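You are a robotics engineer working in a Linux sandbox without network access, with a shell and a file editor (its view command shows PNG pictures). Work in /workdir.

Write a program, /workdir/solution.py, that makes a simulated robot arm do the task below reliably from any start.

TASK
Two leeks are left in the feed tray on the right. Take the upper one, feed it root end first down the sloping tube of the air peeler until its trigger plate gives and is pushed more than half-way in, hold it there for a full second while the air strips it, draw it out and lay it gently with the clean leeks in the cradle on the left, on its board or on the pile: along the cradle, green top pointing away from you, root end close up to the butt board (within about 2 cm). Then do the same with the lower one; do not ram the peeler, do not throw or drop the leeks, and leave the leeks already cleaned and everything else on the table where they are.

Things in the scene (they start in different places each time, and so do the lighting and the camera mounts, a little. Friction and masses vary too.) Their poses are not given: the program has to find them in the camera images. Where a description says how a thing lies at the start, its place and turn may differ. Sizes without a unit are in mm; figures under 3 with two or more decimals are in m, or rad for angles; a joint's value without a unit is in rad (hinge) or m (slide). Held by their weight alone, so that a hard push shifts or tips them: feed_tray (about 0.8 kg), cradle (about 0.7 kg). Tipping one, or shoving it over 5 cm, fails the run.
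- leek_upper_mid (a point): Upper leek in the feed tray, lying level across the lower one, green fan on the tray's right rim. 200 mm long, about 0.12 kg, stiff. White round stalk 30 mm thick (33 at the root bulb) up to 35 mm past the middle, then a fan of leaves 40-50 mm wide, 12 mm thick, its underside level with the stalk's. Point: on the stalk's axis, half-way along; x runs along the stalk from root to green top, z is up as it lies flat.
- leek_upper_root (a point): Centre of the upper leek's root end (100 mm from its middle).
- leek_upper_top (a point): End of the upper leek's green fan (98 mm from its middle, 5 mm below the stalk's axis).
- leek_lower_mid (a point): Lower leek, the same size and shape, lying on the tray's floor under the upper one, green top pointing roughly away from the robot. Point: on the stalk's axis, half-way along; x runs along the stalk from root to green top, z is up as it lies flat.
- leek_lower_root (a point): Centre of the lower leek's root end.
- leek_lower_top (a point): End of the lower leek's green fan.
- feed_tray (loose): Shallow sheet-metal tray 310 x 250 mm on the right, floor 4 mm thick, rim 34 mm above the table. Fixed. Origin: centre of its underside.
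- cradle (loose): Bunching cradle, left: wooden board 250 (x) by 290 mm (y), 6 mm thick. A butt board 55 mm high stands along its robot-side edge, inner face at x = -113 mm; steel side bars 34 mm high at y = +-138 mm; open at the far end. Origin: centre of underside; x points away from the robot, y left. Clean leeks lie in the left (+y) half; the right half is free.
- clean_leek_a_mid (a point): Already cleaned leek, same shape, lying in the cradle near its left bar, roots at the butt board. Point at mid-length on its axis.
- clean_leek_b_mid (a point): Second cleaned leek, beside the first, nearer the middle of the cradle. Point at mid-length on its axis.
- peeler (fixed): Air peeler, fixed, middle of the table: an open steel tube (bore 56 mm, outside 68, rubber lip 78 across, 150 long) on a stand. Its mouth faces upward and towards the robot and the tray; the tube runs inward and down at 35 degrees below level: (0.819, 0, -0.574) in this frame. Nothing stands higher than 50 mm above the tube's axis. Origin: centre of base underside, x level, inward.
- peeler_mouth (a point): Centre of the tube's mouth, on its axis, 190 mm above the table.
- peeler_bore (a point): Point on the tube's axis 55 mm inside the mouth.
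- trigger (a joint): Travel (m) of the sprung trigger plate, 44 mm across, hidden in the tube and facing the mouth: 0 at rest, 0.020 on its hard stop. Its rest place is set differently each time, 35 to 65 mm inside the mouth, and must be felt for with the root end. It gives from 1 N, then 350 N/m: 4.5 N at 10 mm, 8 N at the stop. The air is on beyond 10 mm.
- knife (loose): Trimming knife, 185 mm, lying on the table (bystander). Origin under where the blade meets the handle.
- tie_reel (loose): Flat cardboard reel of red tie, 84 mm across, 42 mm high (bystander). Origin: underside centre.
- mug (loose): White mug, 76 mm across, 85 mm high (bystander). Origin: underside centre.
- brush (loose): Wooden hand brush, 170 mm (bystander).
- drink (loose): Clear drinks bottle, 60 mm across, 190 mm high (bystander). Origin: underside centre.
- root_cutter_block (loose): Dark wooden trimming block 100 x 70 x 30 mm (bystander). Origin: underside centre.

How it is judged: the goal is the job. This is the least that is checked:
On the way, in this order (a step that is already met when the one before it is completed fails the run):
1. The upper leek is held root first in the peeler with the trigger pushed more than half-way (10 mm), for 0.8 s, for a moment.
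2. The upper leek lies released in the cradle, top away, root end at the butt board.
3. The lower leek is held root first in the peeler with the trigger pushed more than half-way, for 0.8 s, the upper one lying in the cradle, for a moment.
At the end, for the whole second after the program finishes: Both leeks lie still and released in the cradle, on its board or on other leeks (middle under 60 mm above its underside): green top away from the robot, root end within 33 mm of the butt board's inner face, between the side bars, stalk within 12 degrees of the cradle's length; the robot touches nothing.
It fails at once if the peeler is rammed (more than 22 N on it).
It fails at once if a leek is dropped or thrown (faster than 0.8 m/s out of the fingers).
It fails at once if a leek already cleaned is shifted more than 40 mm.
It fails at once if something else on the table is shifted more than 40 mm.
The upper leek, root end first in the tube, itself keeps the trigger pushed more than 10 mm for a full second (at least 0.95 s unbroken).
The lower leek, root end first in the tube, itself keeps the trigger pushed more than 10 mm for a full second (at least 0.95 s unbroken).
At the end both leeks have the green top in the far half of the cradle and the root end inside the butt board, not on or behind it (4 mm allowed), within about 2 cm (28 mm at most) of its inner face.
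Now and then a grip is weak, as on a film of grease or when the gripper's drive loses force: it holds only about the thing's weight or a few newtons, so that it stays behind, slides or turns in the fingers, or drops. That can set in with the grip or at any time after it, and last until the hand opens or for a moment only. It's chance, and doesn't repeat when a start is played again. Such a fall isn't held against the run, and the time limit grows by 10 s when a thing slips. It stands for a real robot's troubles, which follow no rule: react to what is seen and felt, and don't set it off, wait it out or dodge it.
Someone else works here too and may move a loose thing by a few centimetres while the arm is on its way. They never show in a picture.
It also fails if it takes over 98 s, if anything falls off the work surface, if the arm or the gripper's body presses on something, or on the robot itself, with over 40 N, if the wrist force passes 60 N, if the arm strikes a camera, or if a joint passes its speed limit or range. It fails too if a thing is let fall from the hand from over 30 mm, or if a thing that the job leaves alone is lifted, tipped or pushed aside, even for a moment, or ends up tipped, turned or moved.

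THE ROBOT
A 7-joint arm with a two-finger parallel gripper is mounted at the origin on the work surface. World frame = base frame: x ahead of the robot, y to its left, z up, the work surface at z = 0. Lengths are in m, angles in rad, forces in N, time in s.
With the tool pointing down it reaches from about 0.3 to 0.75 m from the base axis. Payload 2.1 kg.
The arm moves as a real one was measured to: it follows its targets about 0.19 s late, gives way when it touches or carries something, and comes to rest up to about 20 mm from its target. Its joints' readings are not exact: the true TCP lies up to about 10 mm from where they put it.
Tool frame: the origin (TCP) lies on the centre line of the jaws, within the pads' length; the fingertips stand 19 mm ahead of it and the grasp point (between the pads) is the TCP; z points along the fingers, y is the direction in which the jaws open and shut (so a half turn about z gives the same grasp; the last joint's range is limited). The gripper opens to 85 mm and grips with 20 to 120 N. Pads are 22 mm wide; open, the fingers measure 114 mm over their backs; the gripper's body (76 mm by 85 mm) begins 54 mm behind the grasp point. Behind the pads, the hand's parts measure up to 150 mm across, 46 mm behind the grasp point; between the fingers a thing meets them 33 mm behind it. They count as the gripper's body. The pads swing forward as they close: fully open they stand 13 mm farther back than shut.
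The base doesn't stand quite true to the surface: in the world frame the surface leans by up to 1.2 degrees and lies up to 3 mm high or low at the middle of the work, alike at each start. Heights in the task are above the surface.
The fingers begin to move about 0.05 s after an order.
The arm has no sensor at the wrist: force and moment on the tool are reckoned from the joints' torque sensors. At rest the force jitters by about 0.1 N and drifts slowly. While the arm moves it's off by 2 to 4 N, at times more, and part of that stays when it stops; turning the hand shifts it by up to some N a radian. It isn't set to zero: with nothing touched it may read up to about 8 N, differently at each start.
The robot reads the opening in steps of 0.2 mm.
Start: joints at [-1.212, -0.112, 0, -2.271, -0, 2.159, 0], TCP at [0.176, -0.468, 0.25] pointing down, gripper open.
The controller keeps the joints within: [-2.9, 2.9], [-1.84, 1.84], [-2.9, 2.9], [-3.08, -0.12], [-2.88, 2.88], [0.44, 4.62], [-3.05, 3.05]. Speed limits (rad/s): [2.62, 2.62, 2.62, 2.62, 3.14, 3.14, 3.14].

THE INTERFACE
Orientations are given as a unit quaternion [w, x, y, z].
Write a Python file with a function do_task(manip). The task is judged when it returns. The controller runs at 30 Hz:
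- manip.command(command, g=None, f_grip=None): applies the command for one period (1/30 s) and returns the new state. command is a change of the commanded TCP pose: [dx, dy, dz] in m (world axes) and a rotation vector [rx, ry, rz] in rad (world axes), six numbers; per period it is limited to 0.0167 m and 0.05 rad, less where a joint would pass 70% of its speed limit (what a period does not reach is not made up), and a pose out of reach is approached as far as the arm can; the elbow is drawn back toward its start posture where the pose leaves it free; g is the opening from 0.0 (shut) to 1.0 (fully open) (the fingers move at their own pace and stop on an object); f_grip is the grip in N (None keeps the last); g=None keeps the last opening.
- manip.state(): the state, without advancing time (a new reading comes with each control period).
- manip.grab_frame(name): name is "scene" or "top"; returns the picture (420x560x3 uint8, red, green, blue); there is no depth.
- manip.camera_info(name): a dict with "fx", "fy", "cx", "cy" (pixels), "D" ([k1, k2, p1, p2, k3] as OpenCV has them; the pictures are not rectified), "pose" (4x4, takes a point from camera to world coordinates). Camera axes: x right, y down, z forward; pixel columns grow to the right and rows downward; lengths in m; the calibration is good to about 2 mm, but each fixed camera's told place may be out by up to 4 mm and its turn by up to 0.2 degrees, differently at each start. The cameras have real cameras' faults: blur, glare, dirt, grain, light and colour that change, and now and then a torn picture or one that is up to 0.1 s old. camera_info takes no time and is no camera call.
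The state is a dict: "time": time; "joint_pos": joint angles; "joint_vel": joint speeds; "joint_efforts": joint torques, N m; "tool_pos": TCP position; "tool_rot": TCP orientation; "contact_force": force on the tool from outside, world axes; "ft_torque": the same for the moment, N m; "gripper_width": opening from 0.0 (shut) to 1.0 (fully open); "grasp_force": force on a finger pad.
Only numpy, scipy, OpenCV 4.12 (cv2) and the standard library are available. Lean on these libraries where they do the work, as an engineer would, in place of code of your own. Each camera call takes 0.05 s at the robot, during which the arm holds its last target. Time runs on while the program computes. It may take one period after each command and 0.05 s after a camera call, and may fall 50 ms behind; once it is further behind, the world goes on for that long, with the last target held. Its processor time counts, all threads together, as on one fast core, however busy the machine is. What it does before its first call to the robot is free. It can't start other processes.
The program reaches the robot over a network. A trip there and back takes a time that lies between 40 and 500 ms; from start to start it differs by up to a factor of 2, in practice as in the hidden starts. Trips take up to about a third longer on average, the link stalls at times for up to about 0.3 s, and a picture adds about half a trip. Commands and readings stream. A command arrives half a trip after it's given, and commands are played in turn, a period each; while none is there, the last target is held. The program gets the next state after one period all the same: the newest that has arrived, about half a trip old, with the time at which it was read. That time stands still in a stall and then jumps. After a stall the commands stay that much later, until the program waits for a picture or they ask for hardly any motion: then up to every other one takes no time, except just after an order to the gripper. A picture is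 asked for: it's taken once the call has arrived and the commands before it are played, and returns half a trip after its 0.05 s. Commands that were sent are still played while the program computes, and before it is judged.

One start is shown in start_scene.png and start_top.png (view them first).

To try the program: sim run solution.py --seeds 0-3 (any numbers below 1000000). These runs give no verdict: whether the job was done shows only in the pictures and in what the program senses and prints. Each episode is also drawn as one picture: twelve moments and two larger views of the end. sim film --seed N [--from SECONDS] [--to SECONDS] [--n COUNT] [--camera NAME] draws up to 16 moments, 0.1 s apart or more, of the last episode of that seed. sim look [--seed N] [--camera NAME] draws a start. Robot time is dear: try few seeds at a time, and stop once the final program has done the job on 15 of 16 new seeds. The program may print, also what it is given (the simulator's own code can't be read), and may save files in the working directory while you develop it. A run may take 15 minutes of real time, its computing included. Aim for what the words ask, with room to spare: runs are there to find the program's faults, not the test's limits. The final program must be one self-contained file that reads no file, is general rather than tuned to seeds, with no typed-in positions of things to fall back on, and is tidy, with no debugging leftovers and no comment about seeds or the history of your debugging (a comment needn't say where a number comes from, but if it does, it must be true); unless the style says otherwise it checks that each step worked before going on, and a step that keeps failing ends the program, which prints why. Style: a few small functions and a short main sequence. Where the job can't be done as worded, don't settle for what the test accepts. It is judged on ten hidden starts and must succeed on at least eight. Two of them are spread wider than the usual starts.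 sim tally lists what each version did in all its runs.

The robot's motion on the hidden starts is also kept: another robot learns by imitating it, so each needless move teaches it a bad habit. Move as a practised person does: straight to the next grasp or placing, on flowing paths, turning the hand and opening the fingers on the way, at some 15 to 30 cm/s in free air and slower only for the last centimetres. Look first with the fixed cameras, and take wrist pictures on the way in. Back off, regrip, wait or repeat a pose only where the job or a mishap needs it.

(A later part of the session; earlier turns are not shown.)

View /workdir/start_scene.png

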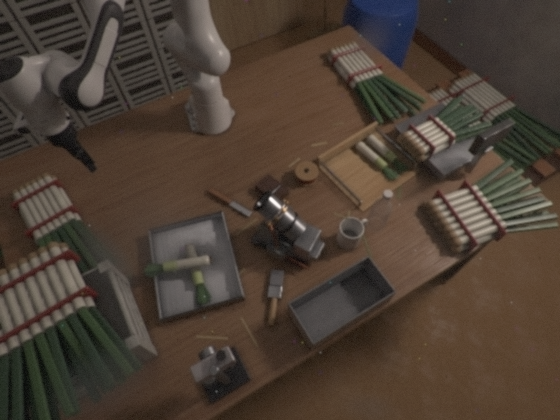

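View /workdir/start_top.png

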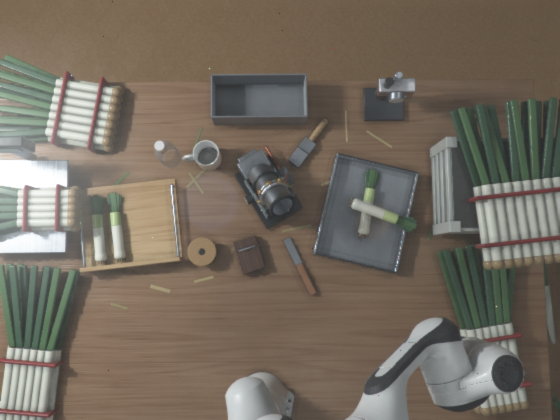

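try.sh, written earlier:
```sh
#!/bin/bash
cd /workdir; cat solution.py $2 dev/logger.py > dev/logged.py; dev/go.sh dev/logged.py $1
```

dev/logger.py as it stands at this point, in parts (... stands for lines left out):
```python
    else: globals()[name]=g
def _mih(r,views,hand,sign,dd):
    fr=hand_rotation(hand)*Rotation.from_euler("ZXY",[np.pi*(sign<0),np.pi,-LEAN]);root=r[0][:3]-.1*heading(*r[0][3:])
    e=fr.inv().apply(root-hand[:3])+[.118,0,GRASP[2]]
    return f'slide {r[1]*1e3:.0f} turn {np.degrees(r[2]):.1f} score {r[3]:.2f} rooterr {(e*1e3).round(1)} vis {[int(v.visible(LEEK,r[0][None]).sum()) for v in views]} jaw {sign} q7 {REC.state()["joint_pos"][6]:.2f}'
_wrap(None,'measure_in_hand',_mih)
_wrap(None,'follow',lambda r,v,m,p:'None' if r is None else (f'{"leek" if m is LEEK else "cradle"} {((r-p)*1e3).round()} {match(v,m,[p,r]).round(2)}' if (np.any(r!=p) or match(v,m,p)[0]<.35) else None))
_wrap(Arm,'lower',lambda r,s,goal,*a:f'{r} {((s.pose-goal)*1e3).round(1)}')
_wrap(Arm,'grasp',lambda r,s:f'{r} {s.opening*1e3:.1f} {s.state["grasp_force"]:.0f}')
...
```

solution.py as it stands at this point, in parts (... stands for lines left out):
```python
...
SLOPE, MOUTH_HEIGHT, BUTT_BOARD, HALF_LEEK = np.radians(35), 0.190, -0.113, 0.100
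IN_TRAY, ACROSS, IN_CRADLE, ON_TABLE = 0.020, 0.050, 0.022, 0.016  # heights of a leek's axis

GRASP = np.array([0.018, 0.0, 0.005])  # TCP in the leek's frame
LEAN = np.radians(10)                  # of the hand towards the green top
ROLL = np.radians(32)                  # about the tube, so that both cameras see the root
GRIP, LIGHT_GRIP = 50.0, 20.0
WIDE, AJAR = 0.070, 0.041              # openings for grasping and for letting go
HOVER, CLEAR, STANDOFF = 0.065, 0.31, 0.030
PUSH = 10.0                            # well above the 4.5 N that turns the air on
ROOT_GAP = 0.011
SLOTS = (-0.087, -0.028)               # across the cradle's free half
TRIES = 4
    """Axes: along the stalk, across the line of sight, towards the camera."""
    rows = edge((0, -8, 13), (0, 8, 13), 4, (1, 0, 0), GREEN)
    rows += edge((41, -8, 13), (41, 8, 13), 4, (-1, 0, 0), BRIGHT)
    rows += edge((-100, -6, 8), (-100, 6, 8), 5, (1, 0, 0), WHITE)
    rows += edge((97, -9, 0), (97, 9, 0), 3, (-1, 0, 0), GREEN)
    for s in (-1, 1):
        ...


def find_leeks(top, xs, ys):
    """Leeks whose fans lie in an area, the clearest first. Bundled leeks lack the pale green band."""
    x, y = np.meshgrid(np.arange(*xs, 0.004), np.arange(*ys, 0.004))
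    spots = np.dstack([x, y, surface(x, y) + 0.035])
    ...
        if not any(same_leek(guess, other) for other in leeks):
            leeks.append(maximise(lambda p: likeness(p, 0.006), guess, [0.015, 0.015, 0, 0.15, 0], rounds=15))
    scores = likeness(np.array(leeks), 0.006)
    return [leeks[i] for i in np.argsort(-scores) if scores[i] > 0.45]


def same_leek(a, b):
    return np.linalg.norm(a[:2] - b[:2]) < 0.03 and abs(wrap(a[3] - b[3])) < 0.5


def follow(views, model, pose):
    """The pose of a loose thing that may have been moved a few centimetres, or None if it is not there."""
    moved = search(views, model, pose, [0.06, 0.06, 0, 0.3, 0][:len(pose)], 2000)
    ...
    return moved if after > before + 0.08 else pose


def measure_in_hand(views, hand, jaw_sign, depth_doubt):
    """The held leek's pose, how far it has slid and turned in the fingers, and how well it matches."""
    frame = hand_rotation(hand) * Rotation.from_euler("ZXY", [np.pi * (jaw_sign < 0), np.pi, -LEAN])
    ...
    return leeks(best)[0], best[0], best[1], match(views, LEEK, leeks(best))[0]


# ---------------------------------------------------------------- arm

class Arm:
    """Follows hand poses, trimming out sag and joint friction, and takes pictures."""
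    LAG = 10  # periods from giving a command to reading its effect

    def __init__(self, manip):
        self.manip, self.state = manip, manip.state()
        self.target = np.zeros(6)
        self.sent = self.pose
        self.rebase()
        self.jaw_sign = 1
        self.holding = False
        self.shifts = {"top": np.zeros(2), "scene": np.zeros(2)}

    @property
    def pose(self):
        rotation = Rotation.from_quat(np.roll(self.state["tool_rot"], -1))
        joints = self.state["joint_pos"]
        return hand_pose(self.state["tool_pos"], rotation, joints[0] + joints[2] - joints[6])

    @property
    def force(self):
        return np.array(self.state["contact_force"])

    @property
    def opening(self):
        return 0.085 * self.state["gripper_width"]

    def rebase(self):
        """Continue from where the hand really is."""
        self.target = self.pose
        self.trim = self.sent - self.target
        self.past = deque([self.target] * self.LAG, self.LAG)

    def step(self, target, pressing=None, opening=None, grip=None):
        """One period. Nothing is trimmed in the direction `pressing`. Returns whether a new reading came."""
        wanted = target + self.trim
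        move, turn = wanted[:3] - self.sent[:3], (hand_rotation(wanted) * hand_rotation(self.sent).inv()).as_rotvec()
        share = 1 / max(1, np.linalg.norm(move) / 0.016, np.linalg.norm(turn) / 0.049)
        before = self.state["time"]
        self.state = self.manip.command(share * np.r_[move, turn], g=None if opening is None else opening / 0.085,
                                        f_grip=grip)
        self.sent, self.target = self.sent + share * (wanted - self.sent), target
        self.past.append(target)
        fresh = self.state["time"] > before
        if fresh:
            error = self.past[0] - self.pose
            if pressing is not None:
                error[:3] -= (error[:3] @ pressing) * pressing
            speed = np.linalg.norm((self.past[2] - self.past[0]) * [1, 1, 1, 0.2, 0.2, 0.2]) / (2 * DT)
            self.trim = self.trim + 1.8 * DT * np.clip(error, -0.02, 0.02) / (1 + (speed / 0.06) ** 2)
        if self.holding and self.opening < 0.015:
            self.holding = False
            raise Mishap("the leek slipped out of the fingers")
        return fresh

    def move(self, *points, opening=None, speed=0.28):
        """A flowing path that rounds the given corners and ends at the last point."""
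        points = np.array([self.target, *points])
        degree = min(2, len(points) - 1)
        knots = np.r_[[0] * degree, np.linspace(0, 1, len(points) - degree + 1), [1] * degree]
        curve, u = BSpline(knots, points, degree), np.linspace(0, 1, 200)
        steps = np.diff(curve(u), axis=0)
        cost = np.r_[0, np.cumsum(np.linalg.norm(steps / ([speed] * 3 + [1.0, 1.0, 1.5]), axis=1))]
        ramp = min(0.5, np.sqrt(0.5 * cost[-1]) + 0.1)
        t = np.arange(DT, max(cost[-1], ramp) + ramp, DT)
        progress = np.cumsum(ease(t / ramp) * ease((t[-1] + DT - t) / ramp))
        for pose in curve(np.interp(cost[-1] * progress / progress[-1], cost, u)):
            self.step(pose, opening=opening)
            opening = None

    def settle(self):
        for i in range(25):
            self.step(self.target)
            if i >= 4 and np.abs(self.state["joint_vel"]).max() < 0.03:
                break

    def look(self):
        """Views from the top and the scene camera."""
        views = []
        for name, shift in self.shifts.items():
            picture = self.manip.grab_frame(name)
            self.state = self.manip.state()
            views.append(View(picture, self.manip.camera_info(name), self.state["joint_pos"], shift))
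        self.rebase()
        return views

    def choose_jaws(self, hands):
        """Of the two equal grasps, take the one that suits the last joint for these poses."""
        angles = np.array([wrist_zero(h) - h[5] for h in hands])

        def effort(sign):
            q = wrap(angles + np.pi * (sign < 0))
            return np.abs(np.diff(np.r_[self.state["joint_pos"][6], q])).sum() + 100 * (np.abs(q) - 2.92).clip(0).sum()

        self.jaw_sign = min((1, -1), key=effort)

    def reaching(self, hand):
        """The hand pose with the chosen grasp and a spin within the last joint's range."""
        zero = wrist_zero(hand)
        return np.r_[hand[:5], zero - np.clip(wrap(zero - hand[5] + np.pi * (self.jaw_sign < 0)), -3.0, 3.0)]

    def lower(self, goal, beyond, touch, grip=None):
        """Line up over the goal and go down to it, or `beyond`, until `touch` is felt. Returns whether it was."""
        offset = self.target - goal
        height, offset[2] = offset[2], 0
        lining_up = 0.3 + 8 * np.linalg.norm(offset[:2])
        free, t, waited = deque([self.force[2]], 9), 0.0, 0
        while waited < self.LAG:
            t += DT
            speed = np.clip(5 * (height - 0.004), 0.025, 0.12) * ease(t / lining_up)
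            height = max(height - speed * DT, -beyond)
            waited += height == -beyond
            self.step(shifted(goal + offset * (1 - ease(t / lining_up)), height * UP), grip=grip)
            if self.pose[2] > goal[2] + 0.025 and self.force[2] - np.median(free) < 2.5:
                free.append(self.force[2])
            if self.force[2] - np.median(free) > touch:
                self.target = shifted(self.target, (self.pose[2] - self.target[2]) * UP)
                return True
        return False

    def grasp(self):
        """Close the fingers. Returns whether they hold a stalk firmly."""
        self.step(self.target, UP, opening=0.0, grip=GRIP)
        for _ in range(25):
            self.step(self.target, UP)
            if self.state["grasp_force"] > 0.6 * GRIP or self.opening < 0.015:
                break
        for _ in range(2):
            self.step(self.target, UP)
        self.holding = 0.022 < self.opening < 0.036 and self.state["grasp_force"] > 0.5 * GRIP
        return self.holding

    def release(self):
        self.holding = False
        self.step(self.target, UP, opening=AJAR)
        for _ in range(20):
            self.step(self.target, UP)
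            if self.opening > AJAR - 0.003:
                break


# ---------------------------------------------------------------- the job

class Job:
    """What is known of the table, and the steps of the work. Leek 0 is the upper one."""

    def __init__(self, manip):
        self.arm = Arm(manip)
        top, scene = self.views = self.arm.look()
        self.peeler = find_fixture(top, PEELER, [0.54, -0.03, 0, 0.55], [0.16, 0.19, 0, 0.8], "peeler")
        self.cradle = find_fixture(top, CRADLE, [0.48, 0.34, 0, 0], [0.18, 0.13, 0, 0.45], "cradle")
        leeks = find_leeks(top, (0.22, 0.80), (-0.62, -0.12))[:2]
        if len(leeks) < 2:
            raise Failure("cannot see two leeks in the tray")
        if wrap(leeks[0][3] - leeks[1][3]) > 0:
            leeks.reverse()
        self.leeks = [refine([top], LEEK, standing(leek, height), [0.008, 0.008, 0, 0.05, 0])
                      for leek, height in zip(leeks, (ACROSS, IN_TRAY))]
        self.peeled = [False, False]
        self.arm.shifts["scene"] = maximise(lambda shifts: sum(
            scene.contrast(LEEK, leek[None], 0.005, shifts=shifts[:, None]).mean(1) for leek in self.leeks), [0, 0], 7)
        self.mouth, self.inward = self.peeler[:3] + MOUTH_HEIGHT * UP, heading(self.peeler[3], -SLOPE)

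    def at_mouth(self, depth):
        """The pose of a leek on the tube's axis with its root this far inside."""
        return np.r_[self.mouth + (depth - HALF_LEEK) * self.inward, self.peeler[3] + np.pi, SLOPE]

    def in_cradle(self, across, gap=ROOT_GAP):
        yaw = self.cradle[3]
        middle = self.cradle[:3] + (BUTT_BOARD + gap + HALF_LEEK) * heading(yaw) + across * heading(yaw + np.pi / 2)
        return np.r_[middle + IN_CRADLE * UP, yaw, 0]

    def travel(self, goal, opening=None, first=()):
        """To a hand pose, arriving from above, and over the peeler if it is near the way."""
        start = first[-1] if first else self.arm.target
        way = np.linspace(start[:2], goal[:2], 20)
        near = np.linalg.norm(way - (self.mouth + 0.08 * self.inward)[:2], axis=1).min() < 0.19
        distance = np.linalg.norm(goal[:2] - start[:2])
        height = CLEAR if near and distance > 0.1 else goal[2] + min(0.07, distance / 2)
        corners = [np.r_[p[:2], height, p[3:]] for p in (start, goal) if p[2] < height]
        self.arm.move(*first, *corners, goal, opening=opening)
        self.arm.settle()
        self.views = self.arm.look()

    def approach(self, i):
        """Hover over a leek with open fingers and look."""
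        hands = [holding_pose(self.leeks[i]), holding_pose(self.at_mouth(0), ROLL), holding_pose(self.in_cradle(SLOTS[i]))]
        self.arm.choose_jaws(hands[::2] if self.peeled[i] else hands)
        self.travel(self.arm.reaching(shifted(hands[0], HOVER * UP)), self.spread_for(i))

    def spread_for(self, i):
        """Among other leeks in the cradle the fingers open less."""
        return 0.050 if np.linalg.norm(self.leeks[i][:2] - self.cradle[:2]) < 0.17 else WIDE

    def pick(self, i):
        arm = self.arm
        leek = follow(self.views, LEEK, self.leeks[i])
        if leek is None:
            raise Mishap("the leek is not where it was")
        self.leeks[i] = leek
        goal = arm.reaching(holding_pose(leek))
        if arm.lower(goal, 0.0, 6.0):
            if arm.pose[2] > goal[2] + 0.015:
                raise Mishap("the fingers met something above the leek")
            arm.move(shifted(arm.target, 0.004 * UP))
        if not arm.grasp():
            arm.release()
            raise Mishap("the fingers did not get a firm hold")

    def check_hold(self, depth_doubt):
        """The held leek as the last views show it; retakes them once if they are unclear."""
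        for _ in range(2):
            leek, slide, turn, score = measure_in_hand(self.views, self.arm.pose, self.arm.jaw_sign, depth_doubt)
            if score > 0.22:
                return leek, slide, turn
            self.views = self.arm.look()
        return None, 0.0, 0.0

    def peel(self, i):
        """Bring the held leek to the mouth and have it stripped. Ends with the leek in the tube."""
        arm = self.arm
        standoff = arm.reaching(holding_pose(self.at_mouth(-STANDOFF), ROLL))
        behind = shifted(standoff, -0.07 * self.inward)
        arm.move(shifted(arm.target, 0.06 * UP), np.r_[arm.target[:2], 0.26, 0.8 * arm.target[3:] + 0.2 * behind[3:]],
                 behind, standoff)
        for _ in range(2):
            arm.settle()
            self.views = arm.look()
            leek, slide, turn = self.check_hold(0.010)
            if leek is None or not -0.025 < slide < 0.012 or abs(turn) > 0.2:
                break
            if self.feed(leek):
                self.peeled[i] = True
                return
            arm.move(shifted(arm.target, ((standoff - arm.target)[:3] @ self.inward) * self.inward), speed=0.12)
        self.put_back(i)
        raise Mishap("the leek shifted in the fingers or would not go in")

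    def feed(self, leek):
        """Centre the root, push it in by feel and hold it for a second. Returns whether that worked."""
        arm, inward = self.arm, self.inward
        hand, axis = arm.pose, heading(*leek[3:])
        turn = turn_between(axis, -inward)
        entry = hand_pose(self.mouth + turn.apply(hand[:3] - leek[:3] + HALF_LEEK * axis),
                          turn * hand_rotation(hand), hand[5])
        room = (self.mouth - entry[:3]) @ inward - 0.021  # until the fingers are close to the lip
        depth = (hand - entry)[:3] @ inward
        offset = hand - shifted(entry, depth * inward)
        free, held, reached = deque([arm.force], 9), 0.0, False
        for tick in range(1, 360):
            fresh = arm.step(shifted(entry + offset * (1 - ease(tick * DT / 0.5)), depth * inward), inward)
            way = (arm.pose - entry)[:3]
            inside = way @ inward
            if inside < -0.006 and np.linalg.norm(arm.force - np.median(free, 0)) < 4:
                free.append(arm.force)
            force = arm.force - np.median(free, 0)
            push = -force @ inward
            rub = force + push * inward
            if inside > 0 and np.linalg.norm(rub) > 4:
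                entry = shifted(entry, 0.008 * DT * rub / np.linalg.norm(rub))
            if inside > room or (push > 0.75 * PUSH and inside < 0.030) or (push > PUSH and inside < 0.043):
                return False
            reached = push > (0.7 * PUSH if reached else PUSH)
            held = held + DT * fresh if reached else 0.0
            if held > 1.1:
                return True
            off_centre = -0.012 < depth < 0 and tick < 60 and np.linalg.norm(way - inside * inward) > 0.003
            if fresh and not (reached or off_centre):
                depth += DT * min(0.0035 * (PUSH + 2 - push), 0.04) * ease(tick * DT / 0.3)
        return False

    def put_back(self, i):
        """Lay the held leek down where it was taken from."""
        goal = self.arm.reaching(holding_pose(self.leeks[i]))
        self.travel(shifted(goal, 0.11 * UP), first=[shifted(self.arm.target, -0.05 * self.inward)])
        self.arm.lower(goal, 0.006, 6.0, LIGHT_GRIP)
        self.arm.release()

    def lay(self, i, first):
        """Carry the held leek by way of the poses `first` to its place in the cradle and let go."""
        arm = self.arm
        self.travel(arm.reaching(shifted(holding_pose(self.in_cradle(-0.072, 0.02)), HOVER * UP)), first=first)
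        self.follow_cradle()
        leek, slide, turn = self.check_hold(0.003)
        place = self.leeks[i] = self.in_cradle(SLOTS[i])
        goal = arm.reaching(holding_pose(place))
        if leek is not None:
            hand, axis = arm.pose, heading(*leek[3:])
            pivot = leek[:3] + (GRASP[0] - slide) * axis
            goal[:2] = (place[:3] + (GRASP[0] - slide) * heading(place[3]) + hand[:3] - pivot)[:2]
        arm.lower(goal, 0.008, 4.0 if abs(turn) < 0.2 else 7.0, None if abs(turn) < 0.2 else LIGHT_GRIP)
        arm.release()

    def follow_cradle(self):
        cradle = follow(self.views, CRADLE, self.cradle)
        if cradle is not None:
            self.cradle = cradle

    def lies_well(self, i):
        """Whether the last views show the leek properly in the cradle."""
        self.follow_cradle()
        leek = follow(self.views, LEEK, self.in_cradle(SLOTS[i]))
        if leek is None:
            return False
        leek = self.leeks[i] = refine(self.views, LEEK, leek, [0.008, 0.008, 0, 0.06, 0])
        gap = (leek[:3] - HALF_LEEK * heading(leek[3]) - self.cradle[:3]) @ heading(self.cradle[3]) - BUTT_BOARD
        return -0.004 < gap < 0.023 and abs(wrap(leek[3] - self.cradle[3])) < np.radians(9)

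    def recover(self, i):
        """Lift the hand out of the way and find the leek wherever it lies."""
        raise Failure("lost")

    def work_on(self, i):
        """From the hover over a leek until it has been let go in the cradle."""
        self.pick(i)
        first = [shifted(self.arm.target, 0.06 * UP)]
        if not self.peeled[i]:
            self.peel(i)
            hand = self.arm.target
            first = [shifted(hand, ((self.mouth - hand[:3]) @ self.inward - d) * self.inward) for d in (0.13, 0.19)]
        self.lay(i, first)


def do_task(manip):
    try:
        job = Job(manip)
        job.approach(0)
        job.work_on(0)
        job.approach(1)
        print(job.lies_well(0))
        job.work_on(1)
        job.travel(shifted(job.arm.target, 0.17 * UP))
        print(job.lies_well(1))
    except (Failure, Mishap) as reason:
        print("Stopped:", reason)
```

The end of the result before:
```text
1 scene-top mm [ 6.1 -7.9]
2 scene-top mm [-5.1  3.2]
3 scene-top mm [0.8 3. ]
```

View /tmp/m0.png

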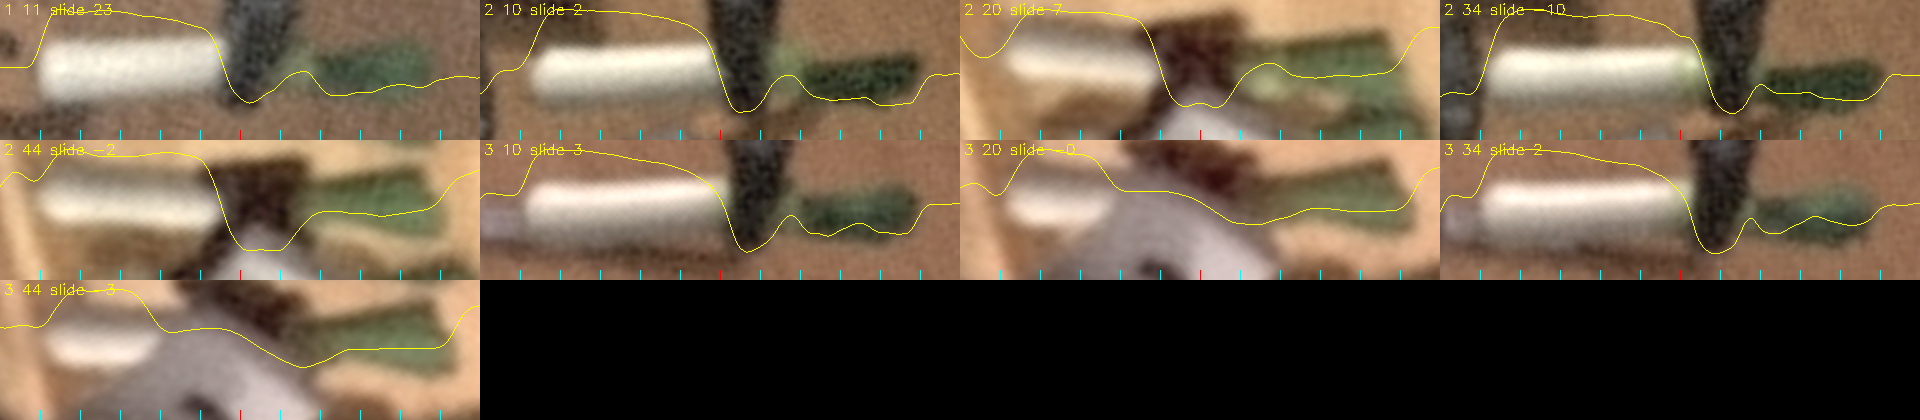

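```bash
cd /workdir; python3 - <<'E'
s=open('solution.py').read()
s=s.replace("edge((-100, -6, 8), (-100, 6, 8), 5","edge((-100, -6, 10), (-100, 6, 10), 5")
s=s.replace("GRASP = np.array([0.018,","GRASP = np.array([0.017,").replace("PUSH = 10.0 ","PUSH = 9.5  ").replace("ROOT_GAP = 0.011","ROOT_GAP = 0.012")
a=s.index("def follow(views");b=s.index("def measure_in_hand")
s=s[:a]+'''def follow(views, model, pose, distance=0.06):
    """The pose of a loose thing that may have been moved a little, or None if it is not there."""
    moved = search(views, model, pose, [distance, distance, 0, 0.3, 0][:len(pose)], 2000)
    before, after = match(views, model, [pose, moved])
    if max(before, after) < 0.24:
        return None
    return moved if after > before + 0.07 else pose


def with_height(views, leek):
    """The leek with its height and rise triangulated, if they are clearly not as assumed."""
    free = refine(views, LEEK, leek, [0.012, 0.012, 0.035, 0.1, 0.3], 0.006, rounds=40)
    free = refine(views, LEEK, free, [0.004, 0.004, 0.008, 0.04, 0.08])
    before, after = match(views, LEEK, [leek, free])
    return standing(free, max(free[2] - surface(*free[:2]), ON_TABLE)) if after > before + 0.08 else leek


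def bare_length(scene, leek, expected):
    """Length of stalk between the root end and the black fingers."""
    lengths = expected + np.arange(-0.024, 0.0245, 0.001)
    line = np.c_[lengths - HALF_LEEK, 0 * lengths, 0 * lengths + 0.016]
    light = np.exp(scene.sample(scene.pixels(LEEK, line, leek[None]), BRIGHT)[0])
    return lengths[8:-8][np.convolve(light, np.sign(np.arange(-8, 9)), "valid").argmax()]


'''+s[b:]
a=s.index("# ---------------------------------------------------------------- arm")
s=s[:a]+'''# ---------------------------------------------------------------- arm

class Arm:
    """Follows hand poses, trimming out sag and joint friction, and takes pictures."""
    LAG = 10  # periods from giving a command to reading its effect
    LEVER = np.array([1, 1, 1, 0.2, 0.2, 0.2])  # makes turns comparable with shifts

    def __init__(self, manip):
        self.manip, self.state = manip, manip.state()
        self.offset = np.zeros(3)  # from the joints' readings to the top camera's frame
        self.shifts = {"top": np.zeros(2), "scene": np.zeros(2)}
        self.jaw_sign, self.holding = 1, False
        self.sent = self.pose
        self.rebase(self.pose)

    @property
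    def pose(self):
        rotation = Rotation.from_quat(np.roll(self.state["tool_rot"], -1))
        joints = self.state["joint_pos"]
        return hand_pose(self.state["tool_pos"] + self.offset, rotation, joints[0] + joints[2] - joints[6])

    @property
    def force(self):
        return np.array(self.state["contact_force"])

    @property
    def opening(self):
        return 0.085 * self.state["gripper_width"]

    def rebase(self, target):
        """Take the present command as standing for this target."""
        self.target, self.trim = target, self.sent - target
        self.past = deque([target] * self.LAG, self.LAG)

    def step(self, target, pressing=None, opening=None, grip=None, gain=2.0):
        """One period. Nothing is trimmed in the direction `pressing`. Returns whether a new reading came."""
        wanted = target + self.trim
        move, turn = wanted[:3] - self.sent[:3], (hand_rotation(wanted) * hand_rotation(self.sent).inv()).as_rotvec()
        share = 1 / max(1, np.linalg.norm(move) / 0.016, np.linalg.norm(turn) / 0.049)
        before = self.state["time"]
        self.state = self.manip.command(share * np.r_[move, turn], g=None if opening is None else opening / 0.085,
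                                        f_grip=grip)
        self.sent, self.target = self.sent + share * (wanted - self.sent), target
        self.past.append(target)
        fresh = self.state["time"] > before
        if fresh:
            self.trim = self.trim + gain * DT * self.tracking_error(pressing)
        if self.holding and self.opening < 0.015:
            self.holding = False
            raise Mishap("the leek slipped out of the fingers")
        return fresh

    def tracking_error(self, pressing):
        """The error that is not explained by lag, faded out at speed."""
        error = np.clip((self.past[0] - self.pose) * self.LEVER, -0.02, 0.02)
        velocity = (self.past[2] - self.past[0]) * self.LEVER / (2 * DT)
        error -= velocity * (error @ velocity) / (velocity @ velocity + 0.04 ** 2)
        if pressing is not None:
            error[:3] -= (error[:3] @ pressing) * pressing
        return error / self.LEVER / (1 + velocity @ velocity / 0.15 ** 2)

    def move(self, *points, opening=None, speed=0.29):
        """A flowing path that rounds the given corners and ends at the last point."""
        points = np.array([self.target, *points])
        degree = min(2, len(points) - 1)
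        knots = np.r_[[0] * degree, np.linspace(0, 1, len(points) - degree + 1), [1] * degree]
        curve, u = BSpline(knots, points, degree), np.linspace(0, 1, 200)
        shift, turn = (np.linalg.norm(d, axis=1) for d in np.hsplit(np.diff(curve(u), axis=0), 2))
        times = np.r_[0, np.cumsum(np.linalg.norm([shift / speed, turn / 1.35], 6, axis=0))]
        ramp = min(0.55, np.sqrt(0.5 * times[-1]) + 0.1)
        t = np.arange(DT, max(times[-1], ramp) + ramp, DT)
        progress = np.cumsum(ease(t / ramp) * ease((t[-1] + DT - t) / ramp))
        for tick, pose in enumerate(curve(np.interp(times[-1] * progress / progress[-1], times, u))):
            self.step(pose, opening=opening if tick == len(t) // 2 else None)

    def look(self):
        """Views from the top and the scene camera; a held leek is first let come to rest."""
        for tick in range(20 if self.holding else 0):
            self.step(self.target, gain=0.0)
            if tick >= 4 and np.abs(self.state["joint_vel"]).max() < 0.06:
                break
        views = []
        for name, shift in self.shifts.items():
            picture = self.manip.grab_frame(name)
            self.state = self.manip.state()
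            views.append(View(picture, self.manip.camera_info(name), self.state["joint_pos"], shift))
        self.rebase(self.pose)
        return views

    def choose_jaws(self, hands):
        """Of the two equal grasps, take the one that suits the last joint for these poses."""
        angles = np.array([wrist_zero(h) - h[5] for h in hands])

        def effort(sign):
            q = wrap(angles + np.pi * (sign < 0))
            return np.abs(np.diff(np.r_[self.state["joint_pos"][6], q])).sum() + 100 * (np.abs(q) - 2.92).clip(0).sum()

        self.jaw_sign = min((1, -1), key=effort)

    def reaching(self, hand):
        """The hand pose with the chosen grasp and a spin within the last joint's range."""
        zero = wrist_zero(hand)
        return np.r_[hand[:5], zero - np.clip(wrap(zero - hand[5] + np.pi * (self.jaw_sign < 0)), -3.0, 3.0)]

    def lower(self, goal, beyond, touch, grip=None):
        """Line up over the goal and go down to it, or `beyond`, until `touch` is felt. Returns whether it was."""
        offset = self.target - goal
        height, offset[2] = offset[2], 0
        lining_up = 0.25 + 8 * np.linalg.norm((offset * self.LEVER)[[0, 1, 3, 4, 5]])
        slowest = 0.018 if self.holding else 0.03
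        free, t, waited = deque([self.force[2]], 9), 0.0, 0
        while waited < self.LAG and self.pose[2] > goal[2] - beyond + 0.001:
            t += DT
            speed = np.clip(5 * (height - 0.004), slowest, 0.12) * ease(t / lining_up)
            height = max(height - speed * DT, -beyond - 0.003)
            waited += height == -beyond - 0.003
            self.step(shifted(goal + offset * (1 - ease(t / lining_up)), height * UP), grip=grip)
            if self.pose[2] > goal[2] + 0.012 and self.force[2] - np.median(free) < 2.0:
                free.append(self.force[2])
            if self.force[2] - np.median(free) > touch:
                self.rebase(shifted(self.target, (self.pose[2] - self.target[2]) * UP) + 0)
                self.trim[2] += self.target[2] - goal[2] - height
                return True
        return False

    def grasp(self):
        """Close the fingers. Returns whether they hold a stalk firmly."""
        self.step(self.target, opening=0.0, grip=GRIP, gain=0.0)
        for _ in range(25):
            self.step(self.target, gain=0.0)
            if self.state["grasp_force"] > 0.6 * GRIP or self.opening < 0.015:
                break
        self.step(self.target, gain=0.0)
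        self.holding = 0.022 < self.opening < 0.036 and self.state["grasp_force"] > 0.5 * GRIP
        return self.holding

    def release(self):
        self.holding = False
        opening = max(AJAR, self.opening + 0.010)
        self.step(self.target, opening=opening, grip=GRIP, gain=0.0)
        for _ in range(20):
            self.step(self.target, gain=0.0)
            if self.opening > opening - 0.003:
                break


# ---------------------------------------------------------------- the job

class Job:
    """What is known of the table, and the steps of the work. Leek 0 is the upper one."""

    def __init__(self, manip):
        self.arm = Arm(manip)
        top, scene = self.views = self.arm.look()
        self.peeler = find_fixture(top, PEELER, [0.54, -0.03, 0, 0.55], [0.16, 0.19, 0, 0.8], "peeler")
        self.cradle = find_fixture(top, CRADLE, [0.48, 0.34, 0, 0], [0.18, 0.13, 0, 0.45], "cradle")
        self.leeks = find_crossed_leeks(top)
        self.mouth, self.inward = self.peeler[:3] + MOUTH_HEIGHT * UP, heading(self.peeler[3], -SLOPE)
        self.peeled = [False, False]
        self.hovering_over = None
        self.arm.shifts["scene"], disagreement = register(scene, self.leeks)
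        self.arm.offset = -disagreement / 2
        self.arm.rebase(self.arm.pose)

    def at_mouth(self, depth):
        """The pose of a leek on the tube's axis with its root this far inside."""
        return np.r_[self.mouth + (depth - HALF_LEEK) * self.inward, self.peeler[3] + np.pi, SLOPE]

    def in_cradle(self, across, gap=ROOT_GAP):
        yaw = self.cradle[3]
        middle = self.cradle[:3] + (BUTT_BOARD + gap + HALF_LEEK) * heading(yaw) + across * heading(yaw + np.pi / 2)
        return np.r_[middle + IN_CRADLE * UP, yaw, 0]

    def cradle_coordinates(self, point):
        return Rotation.from_euler("z", -self.cradle[3]).apply(point - self.cradle[:3])

    def travel(self, goal, opening=None, first=()):
        """Go to a hand pose, from above and clear of the peeler, and look."""
        start = first[-1] if first else self.arm.target
        way = np.linspace(start[:2], goal[:2], 20)
        distance = np.linalg.norm(goal[:2] - start[:2])
        past_peeler = np.linalg.norm(way - (self.mouth + 0.08 * self.inward)[:2], axis=1).min() < 0.19
        height = CLEAR if distance > 0.06 and (past_peeler or goal[1] > 0) else goal[2] + min(0.07, distance / 2)
        corners = [np.r_[p[:2], height, p[3:]] for p in (start, goal) if p[2] < height - 0.01]
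        self.arm.move(*first, *corners, goal, opening=opening)
        self.views = self.arm.look()
        self.hovering_over = None

    def hover(self, i):
        """Stand over a leek with open fingers, narrower where other things may lie close."""
        if self.hovering_over == i:
            return
        leek = self.leeks[i]
        hands = [holding_pose(leek), holding_pose(self.at_mouth(0), ROLL), holding_pose(self.in_cradle(SLOTS[i]))]
        self.arm.choose_jaws(hands[::2] if self.peeled[i] else hands)
        self.travel(self.arm.reaching(shifted(hands[0], HOVER * UP)), WIDE if leek[1] < -0.2 else NARROW)
        self.hovering_over = i

    def pick(self, i):
        arm, leek = self.arm, follow(self.views, LEEK, self.leeks[i])
        if leek is None:
            raise Mishap("the leek is not where it was")
        if leek is not self.leeks[i]:
            self.leeks[i] = with_height(self.views, leek)
        goal = arm.reaching(holding_pose(self.leeks[i]))
        if arm.lower(goal, 0.0, 6.0):
            if arm.pose[2] > goal[2] + 0.015:
                raise Mishap("the fingers met something above the leek")
            arm.move(shifted(arm.target, 0.004 * UP))
        if not arm.grasp():
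            arm.release()
            raise Mishap("the fingers did not get a firm hold")

    def check_hold(self, depth_doubt):
        """The held leek's pose, slide and turn from the last views, which are retaken if unclear."""
        for _ in range(2):
            leek, slide, turn, score = measure_in_hand(self.views, self.arm.pose, self.arm.jaw_sign, depth_doubt)
            if score > 0.22:
                return leek, slide, turn
            self.views = self.arm.look()
        return None, 0.0, 0.0

    def peel(self, i):
        """Have the held leek stripped. Returns the hand poses that draw it out of the tube."""
        arm = self.arm
        standoff = arm.reaching(holding_pose(self.at_mouth(-STANDOFF), ROLL))
        behind = shifted(standoff, -0.07 * self.inward)
        lifted = np.r_[arm.target[:2], 0.28, 0.8 * arm.target[3:] + 0.2 * behind[3:]]
        arm.move(shifted(arm.target, 0.06 * UP), lifted, behind, standoff)
        for _ in range(2):
            self.views = arm.look()
            leek, slide, turn = self.check_hold(0.010)
            if leek is None or abs(turn) > 0.2 or abs(slide) > 0.035:
                break
            entry = aligned(arm.pose, leek, self.mouth, self.inward)
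            room = bare_length(self.views[1], leek, HALF_LEEK + GRASP[0] - 0.011 - slide) - 0.008
            self.peeled[i] = feed(arm, entry, self.inward, room)
            if self.peeled[i]:
                return [shifted(entry, -out * self.inward) for out in (0.01, 0.07)]
            slid = (arm.pose - entry)[:3] @ self.inward > room - 0.005
            arm.move(shifted(entry, -STANDOFF * self.inward), speed=0.12)
            if slid:
                break
        self.travel(arm.reaching(shifted(holding_pose(self.leeks[i]), 0.11 * UP)),
                    first=[shifted(arm.target, -0.05 * self.inward)])
        self.set_down(self.leeks[i])
        raise Mishap("the leek shifted in the fingers or would not go in")

    def lay(self, i, first):
        """Carry the held leek by way of the poses `first` to the cradle and lay it in its place."""
        over_bare_board = holding_pose(self.in_cradle(-0.072, gap=0.02))
        self.travel(self.arm.reaching(shifted(over_bare_board, HOVER * UP)), first=first)
        self.follow_cradle()
        self.leeks[i] = self.in_cradle(SLOTS[i])
        self.set_down(self.leeks[i])

    def set_down(self, place):
        """Lower the leek by feel and let go. One that hangs askew levels itself in a light grip."""
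        arm = self.arm
        leek, slide, turn = self.check_hold(0.003)
        goal = arm.reaching(holding_pose(place))
        if leek is not None:
            shift = (GRASP[0] - slide) * (heading(*place[3:]) - heading(*leek[3:])) + place[:3] - leek[:3]
            goal[:2] = (arm.pose[:3] + shift)[:2]
        arm.lower(goal, 0.010, *((4.0, None) if abs(turn) < 0.1 else (8.0, LIGHT_GRIP)))
        arm.release()

    def withdraw(self, i):
        """Leave the cradle: for the next leek, or upwards after the last."""
        if i == 0:
            self.hover(1)
        else:
            self.travel(shifted(self.arm.target, 0.16 * UP))

    def follow_cradle(self):
        cradle = follow(self.views[:1], CRADLE, self.cradle)
        if cradle is not None:
            self.cradle = cradle

    def lies_well(self, i):
        """Whether a leek, as last seen, is peeled and lies as it should."""
        leek = self.leeks[i]
        x, y, _ = self.cradle_coordinates(leek[:3] - HALF_LEEK * heading(*leek[3:]))
        return (self.peeled[i] and -0.005 < x - BUTT_BOARD < 0.023 and abs(y) < 0.13
                and abs(wrap(leek[3] - self.cradle[3])) < np.radians(10))

    def check_laid(self, i):
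        self.follow_cradle()
        leek = follow(self.views, LEEK, self.in_cradle(SLOTS[i]), 0.025)
        if leek is not None:
            self.leeks[i] = refine(self.views, LEEK, leek, [0.008, 0.008, 0, 0.06, 0])
        if leek is None or not self.lies_well(i):
            raise Mishap("the leek does not lie well in the cradle")

    def recover(self, i):
        """Raise the hand and find the leek; if the arm hides it, move aside and look again."""
        arm = self.arm
        raised = shifted(arm.target, np.clip(CLEAR - arm.target[2], 0.0, 0.12) * UP)
        aside = arm.reaching(np.r_[0.22, -0.40, CLEAR, 0, 0, raised[5]])
        for pose, clarity in ((raised, 0.58), (aside, 0.45)):
            self.travel(pose)
            self.follow_cradle()
            for leek, score in find_leeks(self.views[0], (0.15, 0.80), (-0.58, 0.50)):
                x, y, _ = self.cradle_coordinates(leek[:3])
                cleaned_before = abs(x) < 0.03 and 0.02 < y < 0.11 and abs(wrap(leek[3] - self.cradle[3])) < 0.15
                if score > clarity and not cleaned_before and not same_leek(leek, self.leeks[1 - i]):
                    level = refine(self.views, LEEK, standing(leek, IN_TRAY), [0.01, 0.01, 0, 0.08, 0])
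                    self.leeks[i] = with_height(self.views, level)
                    return
        raise Failure(f"cannot find the {NAMES[i]} leek again")

    def clean(self, i):
        """Take one leek through the peeler to the cradle, starting again after a mishap."""
        for _ in range(TRIES):
            try:
                self.hover(i)
                self.pick(i)
                way_out = [shifted(self.arm.target, 0.06 * UP)] if self.peeled[i] else self.peel(i)
                self.lay(i, way_out)
                self.withdraw(i)
                self.check_laid(i)
                return
            except Mishap as mishap:
                print(f"The {NAMES[i]} leek: {mishap}.")
                self.recover(i)
                if self.lies_well(i):
                    return
        raise Failure(f"the {NAMES[i]} leek went wrong {TRIES} times")


def do_task(manip):
    try:
        job = Job(manip)
        job.clean(0)
        job.clean(1)
        print("Both leeks are peeled and lie in the cradle.")
    except Failure as failure:
        print(f"Stopped: {failure}.")
'''
s=s.replace('''                self.rebase(shifted(self.target, (self.pose[2] - self.target[2]) * UP) + 0)
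                self.trim[2] += self.target[2] - goal[2] - height
''','''                self.target = shifted(self.target, (self.pose[2] - self.target[2]) * UP)
''')
s=s.replace('''# ---------------------------------------------------------------- the job
''','''def aligned(hand, leek, mouth, inward):
    """The hand pose that puts the held leek on the tube's axis with its root in the mouth."""
    axis = heading(*leek[3:])
    turn = turn_between(axis, -inward)
    return hand_pose(mouth + turn.apply(hand[:3] - leek[:3] + HALF_LEEK * axis), turn * hand_rotation(hand), hand[5])


def feed(arm, entry, inward, room):
    """Centre the root, push it in by feel, at most `room` deep, and hold it. Returns whether that worked."""
    depth = (arm.pose - entry)[:3] @ inward
    offset = arm.pose - shifted(entry, depth * inward)
    free, free_trim, held, pressed = deque([arm.force], 9), arm.trim, 0.0, False
    for t in np.arange(DT, 10, DT):
        target = shifted(entry + offset * (1 - ease(t / 0.5)), depth * inward)
        fresh = arm.step(target, inward, gain=0.0 if pressed else 2.0)
        way, force = (arm.pose - entry)[:3], arm.force - np.median(free, 0)
        inside, push = way @ inward, -force @ inward
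        rub = force + push * inward
        if inside < -0.006 and np.linalg.norm(force) < 4:
            free.append(arm.force)
            free_trim = arm.trim
        if inside > 0 and np.linalg.norm(rub) > 4:
            entry = shifted(entry, 0.008 * DT * rub / np.linalg.norm(rub))
        pressed = push > (0.7 * PUSH if pressed else PUSH)
        held = held + DT * fresh if pressed else 0.0
        jammed = push > 0.7 * PUSH and inside < 0.025 or pressed and inside < 0.042
        if held > 1.0 or jammed or inside > room and not pressed:
            break
        off_centre = -0.010 < depth < 0 and t < 2 and np.linalg.norm(way - inside * inward) > 0.004
        if fresh and not off_centre:
            speed = 0.001 * (PUSH + 0.5 - push) if pressed else min(0.004 * (PUSH + 2.5 - push), 0.04)
            depth += DT * speed * ease(t / 0.3)
    arm.rebase(arm.sent - free_trim)
    return held > 1.0


# ---------------------------------------------------------------- the job
''')
s=s.replace('''    return [leeks[i] for i in np.argsort(-scores) if scores[i] > 0.45]
''','''    return [(leeks[i], scores[i]) for i in np.argsort(-scores)]


def find_crossed_leeks(top):
    """The upper and the lower leek in the tray; the upper one points to the right of the lower."""
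    found = [f for f in find_leeks(top, (0.22, 0.80), (-0.62, -0.12)) if f[1] > 0.35]
    pairs = [(s + t, a, b) for a, s in found for b, t in found
             if 0.9 < wrap(b[3] - a[3]) < 2.2 and np.linalg.norm(a[:2] - b[:2]) < 0.14]
    if not pairs:
        raise Failure("cannot see two crossed leeks in the tray")
    return [refine([top], LEEK, standing(leek, height), [0.008, 0.008, 0, 0.05, 0])
            for leek, height in zip(max(pairs, key=lambda p: p[0])[1:], (ACROSS, IN_TRAY))]


def register(scene, leeks):
    """Pixel shift that makes the scene camera agree with the top one, and its size on the table."""
    shift = maximise(lambda s: sum(scene.contrast(LEEK, p[None], 0.005, shifts=s[:, None]).mean(1) for p in leeks),
                     [0, 0], 7)
    pixels_per_mm = scene.project(leeks[0][:3] + 0.001 * np.eye(3)[:2]) - scene.project(leeks[0][:3])
    return shift, np.r_[0.001 * np.linalg.solve(pixels_per_mm.T, shift), 0]
''')
s=s.replace("Leeks whose fans lie in an area, the clearest first.","Leeks in an area with their scores, best first.")
s=s.replace("WIDE, AJAR = 0.070, 0.041              # openings for grasping and for letting go","WIDE, NARROW, AJAR = 0.070, 0.052, 0.041  # openings of the fingers")
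s=s.replace("TRIES = 4\n",'NAMES = ("upper", "lower")\nTRIES = 4\n')
open('solution.py','w').write(s)
l=open('dev/logger.py').read()
l=l.replace("[.118,0,GRASP[2]]","[.1+GRASP[0],0,GRASP[2]]").replace("lambda r,v,m,p:","lambda r,v,m,p,*a:")
a=l.index("def _feed");b=l.index("def _lw")
l=l[:a]+'''_wrap(None,'feed',lambda r,arm,entry,inward,room:f'{r} depth {(arm.pose-entry)[:3]@inward*1e3:.0f} room {room*1e3:.0f} F {arm.force.round(1)}')
_wrap(None,'bare_length',lambda r,v,l,e:f'true slide {(.1+GRASP[0]-.011-r)*1e3:.0f}')
_wrap(None,'register',lambda r,*a:f'{(r[1]*1e3).round(1)}')
_wrap(None,'with_height',lambda r,v,l:f'{r.round(3)} {match(v,LEEK,[l,r]).round(2)}')
_wrap(None,'find_leeks',lambda r,*a:f'{[(x[0][[0,1,3]].round(2).tolist(),round(float(x[1]),2)) for x in r[:5]]}' if REC.state()['time']>3 else None)
'''+l[b:]
open('dev/logger.py','w').write(l)
E
cat > dev/probe.py <<'E'
_feed0=feed
def feed(arm,entry,inward,room):
    ok=_feed0(arm,entry,inward,room)
    if not ok: return ok
    c=shifted(entry,.018*inward);arm.move(c,speed=.08)
    left=np.cross(UP,inward);left/=np.linalg.norm(left);up=np.cross(inward,left);out=[]
    for d in (up,-up,left,-left):
        for _ in range(15): arm.step(c)
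        F=[];P=[]
        for k in range(90):
            arm.step(shifted(c,d*k*.0005),d);F.append(-arm.force@d);P.append((arm.pose-c)[:3]@d)
            if k>16 and F[-1]-np.median(F[10:16])>3.5: break
        out.append(P[-1]*1e3);arm.move(c)
    print('PROBE',np.round(out,1),'centre up',round((out[0]-out[1])/2,1),'left',round((out[2]-out[3])/2,1))
    return ok
E
time dev/try.sh 4-7 dev/probe.py
```

```text
seed 4: ran (76.93 s, 1.56 s of it while the program computed)
  peaks (forces smoothed over 0.04 s; joint_speed as a share of its limit): {'wrist_N': 11.93, 'joint_speed': 0.69}
  printed:
    1.1 register [1.4 1.3 0. ]
    3.5 follow leek [0. 0. 0. 0. 0.] [0.35 0.35]
    5.0 lower False [-0.2  0.6  4.9  8.6  8.7 -6.9]
    5.6 grasp True 28.8 48
    8.9 measure_in_hand slide 10 turn -2.3 score 0.51 rooterr [10.6 -5.6 16.5] vis [27, 41] jaw 1 q7 2.41
    8.9 bare_length true slide 13
    10.9 feed False depth 5 room 85 F [-8.4  0.5  2.6]
    13.0 measure_in_hand slide 10 turn -2.3 score 0.49 rooterr [10.4 -8.5 15.4] vis [24, 40] jaw 1 q7 2.55
    13.0 bare_length true slide 15
    PROBE [26.3  7.2 15.   6.4] centre up 9.6 left 4.3
    31.8 feed True depth 19 room 83 F [-8.   6.1 -2.5]
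    36.1 measure_in_hand slide -7 turn -1.6 score 0.41 rooterr [-6.7 14.5  3.7] vis [4, 25] jaw 1 q7 0.48
    38.0 lower True [-0.9 -0.8  0.8  3.3 -0.3 -0.9]
    42.6 follow leek [ 3. -9.  0. -1.  0.] [0.3  0.51]
    42.6 lies_well True gap 15.1 across -9.0 yaw 0.1
    44.1 lower False [ 1.7 -0.5  0.6  5.  -1.8 10.2]
    44.7 grasp True 28.2 51
    48.2 measure_in_hand slide 3 turn -2.5 score 0.52 rooterr [ 3.5 -6.9  9.2] vis [25, 42] jaw 1 q7 2.40
    48.2 bare_length true slide 4
    PROBE [23.   8.6 15.9  6.3] centre up 7.2 left 4.8
    66.9 feed True depth 21 room 94 F [-7.4  7.1 -2.8]
    71.1 measure_in_hand slide -8 turn -1.6 score 0.40 rooterr [-8.  15.6  3.1] vis [2, 26] jaw 1 q7 0.47
    73.3 lower True [ 3.8  1.9  1.6  2.  -4.  -4.6]
    75.5 follow leek [  6.  -3.   0. -69.   0.] [0.38 0.49]
    75.5 lies_well True gap 18.2 across -2.3 yaw -3.8
    Both leeks are peeled and lie in the cradle.
seed 5: ran (78.55 s, 1.41 s of it while the program computed)
  peaks (forces smoothed over 0.04 s; joint_speed as a share of its limit): {'wrist_N': 18.65, 'joint_speed': 0.45}
  printed:
    1.1 register [ 2.6 -4.   0. ]
    5.6 lower False [ 1.5 -1.   0.6  1.9 -0.5  0.2]
    6.0 grasp True 28.4 49
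    9.7 measure_in_hand slide 11 turn -2.1 score 0.52 rooterr [11.1 -4.6  5.6] vis [28, 43] jaw -1 q7 -0.25
    9.7 bare_length true slide 8
    PROBE [26.9  5.5 11.2 11.8] centre up 10.7 left -0.3
    29.8 feed True depth 20 room 90 F [-2.9  2.4  0.2]
    33.9 measure_in_hand slide -3 turn -6.1 score 0.39 rooterr [-2.   8.7 13.3] vis [7, 34] jaw -1 q7 -2.69
    35.7 lower True [-1.4 -0.4  1.2  2.4 -0.3 -0.2]
    42.5 follow leek [ 4. -7.  0. -8.  0.] [0.34 0.5 ]
    42.5 lies_well True gap 15.4 across -7.4 yaw -0.6
    44.0 lower False [ 1.6  0.4  1.1  8.7 -4.3 -4.9]
    44.5 grasp True 28.4 50
    49.1 measure_in_hand slide 4 turn -2.6 score 0.54 rooterr [ 4.4 -4.1  6.3] vis [30, 43] jaw -1 q7 -0.11
    49.1 bare_length true slide 1
    PROBE [25.2  6.2  5.3 10.2] centre up 9.5 left -2.4
    68.4 feed True depth 17 room 97 F [-3.7  2.7  1.6]
    72.8 measure_in_hand slide -8 turn -6.5 score 0.41 rooterr [-7.4  7.6 15. ] vis [6, 31] jaw -1 q7 -2.71
    75.1 lower True [ 1.3  0.9  1.1  2.1 -3.1 -3.6]
    77.2 lies_well True gap 16.5 across -5.2 yaw -2.7
    Both leeks are peeled and lie in the cradle.
seed 6: stopped at 98.01 s: out of time (98.01 s, 2.76 s of it while the program computed)
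  peaks (forces smoothed over 0.04 s; joint_speed as a share of its limit): {'wrist_N': 18.85, 'joint_speed': 0.64}
  printed:
    0.8 register [3.7 4.  0. ]
    4.4 lower False [ 0.6 -1.6  1.4 -3.   5.   1.1]
    4.9 grasp True 28.4 49
    8.2 measure_in_hand slide 6 turn -2.1 score 0.45 rooterr [ 6.  -7.3  6.2] vis [27, 41] jaw 1 q7 2.75
    8.2 bare_length true slide 7
    PROBE [22.3  8.5 10.7  7.3] centre up 6.9 left 1.7
    26.7 feed True depth 16 room 91 F [-0.9  2.8 -0. ]
    31.1 measure_in_hand slide -15 turn -11.0 score 0.38 rooterr [-12.7   2.   25.4] vis [6, 29] jaw 1 q7 0.63
    32.8 lower True [-0.   0.   0.9  0.8 -1.  -0.2]
    37.3 follow leek [  9.  -4.   0. -14.   0.] [0.34 0.53]
    37.3 lies_well True gap 22.1 across -2.1 yaw -0.6
    38.8 lower False [-2.2  2.2  0.5  4.9 -2.3 -2.6]
    39.2 grasp True 28.4 49
    43.5 measure_in_hand slide 2 turn -5.3 score 0.45 rooterr [ 2.4 -8.5  9.4] vis [29, 41] jaw -1 q7 -0.34
    43.5 bare_length true slide 3
    PROBE [24.1  8.3 14.1  9.5] centre up 7.9 left 2.3
    63.1 feed True depth 21 room 95 F [-8.2  4.5 -0.2]
    67.2 measure_in_hand slide -19 turn -13.1 score 0.36 rooterr [-15.5   3.3  30.7] vis [5, 26] jaw -1 q7 -2.49
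    69.5 lower True [ 2.4  0.7  1.2  1.6 -5.9  0.9]
    71.6 follow leek [ 11.  -4.   0. -61.   0.] [0.34 0.53]
    71.6 lies_well False gap 23.9 across -1.7 yaw -3.4
    The lower leek: the leek does not lie well in the cradle.
    73.2 find_leeks [([0.53, 0.28, -0.19], 0.88), ([0.54, 0.34, -0.25], 0.87), ([0.78, -0.22, -1.24], 0.52), ([0.42, -0.54, -2.97], 0.51), ([0.47, -0.53, 1.79], 0.46)]
    73.2 with_height [ 0.546  0.343  0.017 -0.245  0.   ] [0.54 0.54]
    73.2 lies_well False gap 23.7 across -1.1 yaw -3.4
    74.9 follow leek [-13. -59.   0.  40.   0.] [0.43 0.51]
    75.0 with_height [ 0.533  0.284  0.017 -0.205  0.   ] [0.51 0.51]
    76.6 lower False [-3.7 -1.   4.1 -6.2 -3.5 -2.3]
    77.0 grasp True 28.4 52
    78.6 measure_in_hand slide 4 turn 1.1 score 0.43 rooterr [ 4.4  4.6 -2.9] vis [11, 30] jaw -1 q7 -2.57
    79.4 lower True [-7.8 -3.8 30.6  0.6 15.2 20. ]
    81.2 follow leek [  15.    2.    0. -154.    0.] [-0.05  0.54]
    81.2 lies_well False gap 27.0 across 4.9 yaw -8.9
    The lower leek: the leek does not lie well in the cradle.
    82.7 find_leeks [([0.55, 0.35, -0.34], 0.88), ([0.52, 0.28, -0.47], 0.88), ([0.47, -0.53, 1.74], 0.52), ([0.78, -0.23, -1.22], 0.46), ([0.42, -0.54, -2.97], 0.46)]
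    82.7 with_height [ 0.549  0.349  0.017 -0.334  0.   ] [0.55 0.55]
    82.7 lies_well False gap 26.4 across 5.4 yaw -8.6
    84.4 follow leek [ -26.  -62.    0. -139.    0.] [0.4  0.51]
    84.4 with_height [ 0.523  0.287  0.017 -0.473  0.   ] [0.51 0.51]
    86.1 lower False [-3.1 -1.3  6.1 -5.4 -4.5 -2.4]
    86.5 grasp True 28.2 50
    88.2 follow cradle [ -2.  -2.   0. -17.] [0.52 0.59]
    88.3 measure_in_hand slide 2 turn -0.4 score 0.41 rooterr [1.7 1.7 0.7] vis [8, 31] jaw -1 q7 -2.52
    89.1 lower True [-5.7 -4.8 29.7  2.1 18.3 31.6]
    90.9 follow leek [  23.   13.    0. -161.    0.] [-0.1   0.52]
    90.9 lies_well False gap 33.3 across 17.6 yaw -9.3
    The lower leek: the leek does not lie well in the cradle.
    92.4 find_leeks [([0.55, 0.35, -0.34], 0.85), ([0.52, 0.27, -0.33], 0.84), ([0.62, 0.31, 1.58], 0.5), ([0.78, -0.22, -1.19], 0.5), ([0.81, 0.44, -2.96], 0.44)]
    92.4 with_height [ 0.554  0.359  0.017 -0.357  0.   ] [0.55 0.55]
    92.5 lies_well False gap 32.1 across 18.7 yaw -8.9
    95.8 lower False [ -1.2  -0.7   3.9  -6.3  -3.4 -14.2]
    96.1 grasp True 28.4 49
seed 7: ran (73.66 s, 1.46 s of it while the program computed)
  peaks (forces smoothed over 0.04 s; joint_speed as a share of its limit): {'wrist_N': 21.8, 'joint_speed': 0.59}
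  printed:
    1.0 register [-3.   2.6  0. ]
    4.8 lower False [  0.7  -0.1   1.2   0.6   0.9 -10.1]
    5.3 grasp True 28.4 49
    8.2 measure_in_hand slide 6 turn -2.6 score 0.45 rooterr [ 5.8 -8.4  4.7] vis [27, 43] jaw 1 q7 2.48
    8.2 bare_length true slide 7
    PROBE [22.8  9.5 12.2 10.8] centre up 6.6 left 0.7
    28.8 feed True depth 20 room 91 F [-5.2  4.3  2.7]
    32.9 measure_in_hand slide -1 turn 0.1 score 0.30 rooterr [-1.   9.9 -0.2] vis [6, 31] jaw 1 q7 0.48
    34.6 lower True [-0.9 -0.4  0.7  3.4 -0.2 -1.7]
    39.0 lies_well True gap 11.4 across -3.5 yaw -1.8
    40.5 lower False [ 1.3  1.1  0.6 10.5 -4.5  3.7]
    41.0 grasp True 28.2 50
    45.0 measure_in_hand slide 3 turn -3.7 score 0.46 rooterr [ 3.3 -7.4  8.3] vis [27, 43] jaw 1 q7 2.54
    45.0 bare_length true slide 5
    PROBE [22.4  8.4 16.3  9.4] centre up 7.0 left 3.5
    64.2 feed True depth 19 room 93 F [-3.7  4.2  0. ]
    68.3 measure_in_hand slide -2 turn -0.9 score 0.24 rooterr [-2.1  9.6  1.9] vis [4, 31] jaw 1 q7 0.49
    70.4 lower True [ 2.2  2.8  1.   5.8 -4.6 -3.6]
    72.2 lies_well True gap 10.5 across -6.2 yaw -3.4
    Both leeks are peeled and lie in the cradle.
seed 4 drawn, picture: /workdir/pics/film_33_4.png
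seed 5 drawn, picture: /workdir/pics/film_33_5.png
seed 6 drawn, picture: /workdir/pics/film_33_6.png
seed 7 drawn, picture: /workdir/pics/film_33_7.png
4 run


real	1m53.281s
user	0m0.048s
sys	0m0.019s
```

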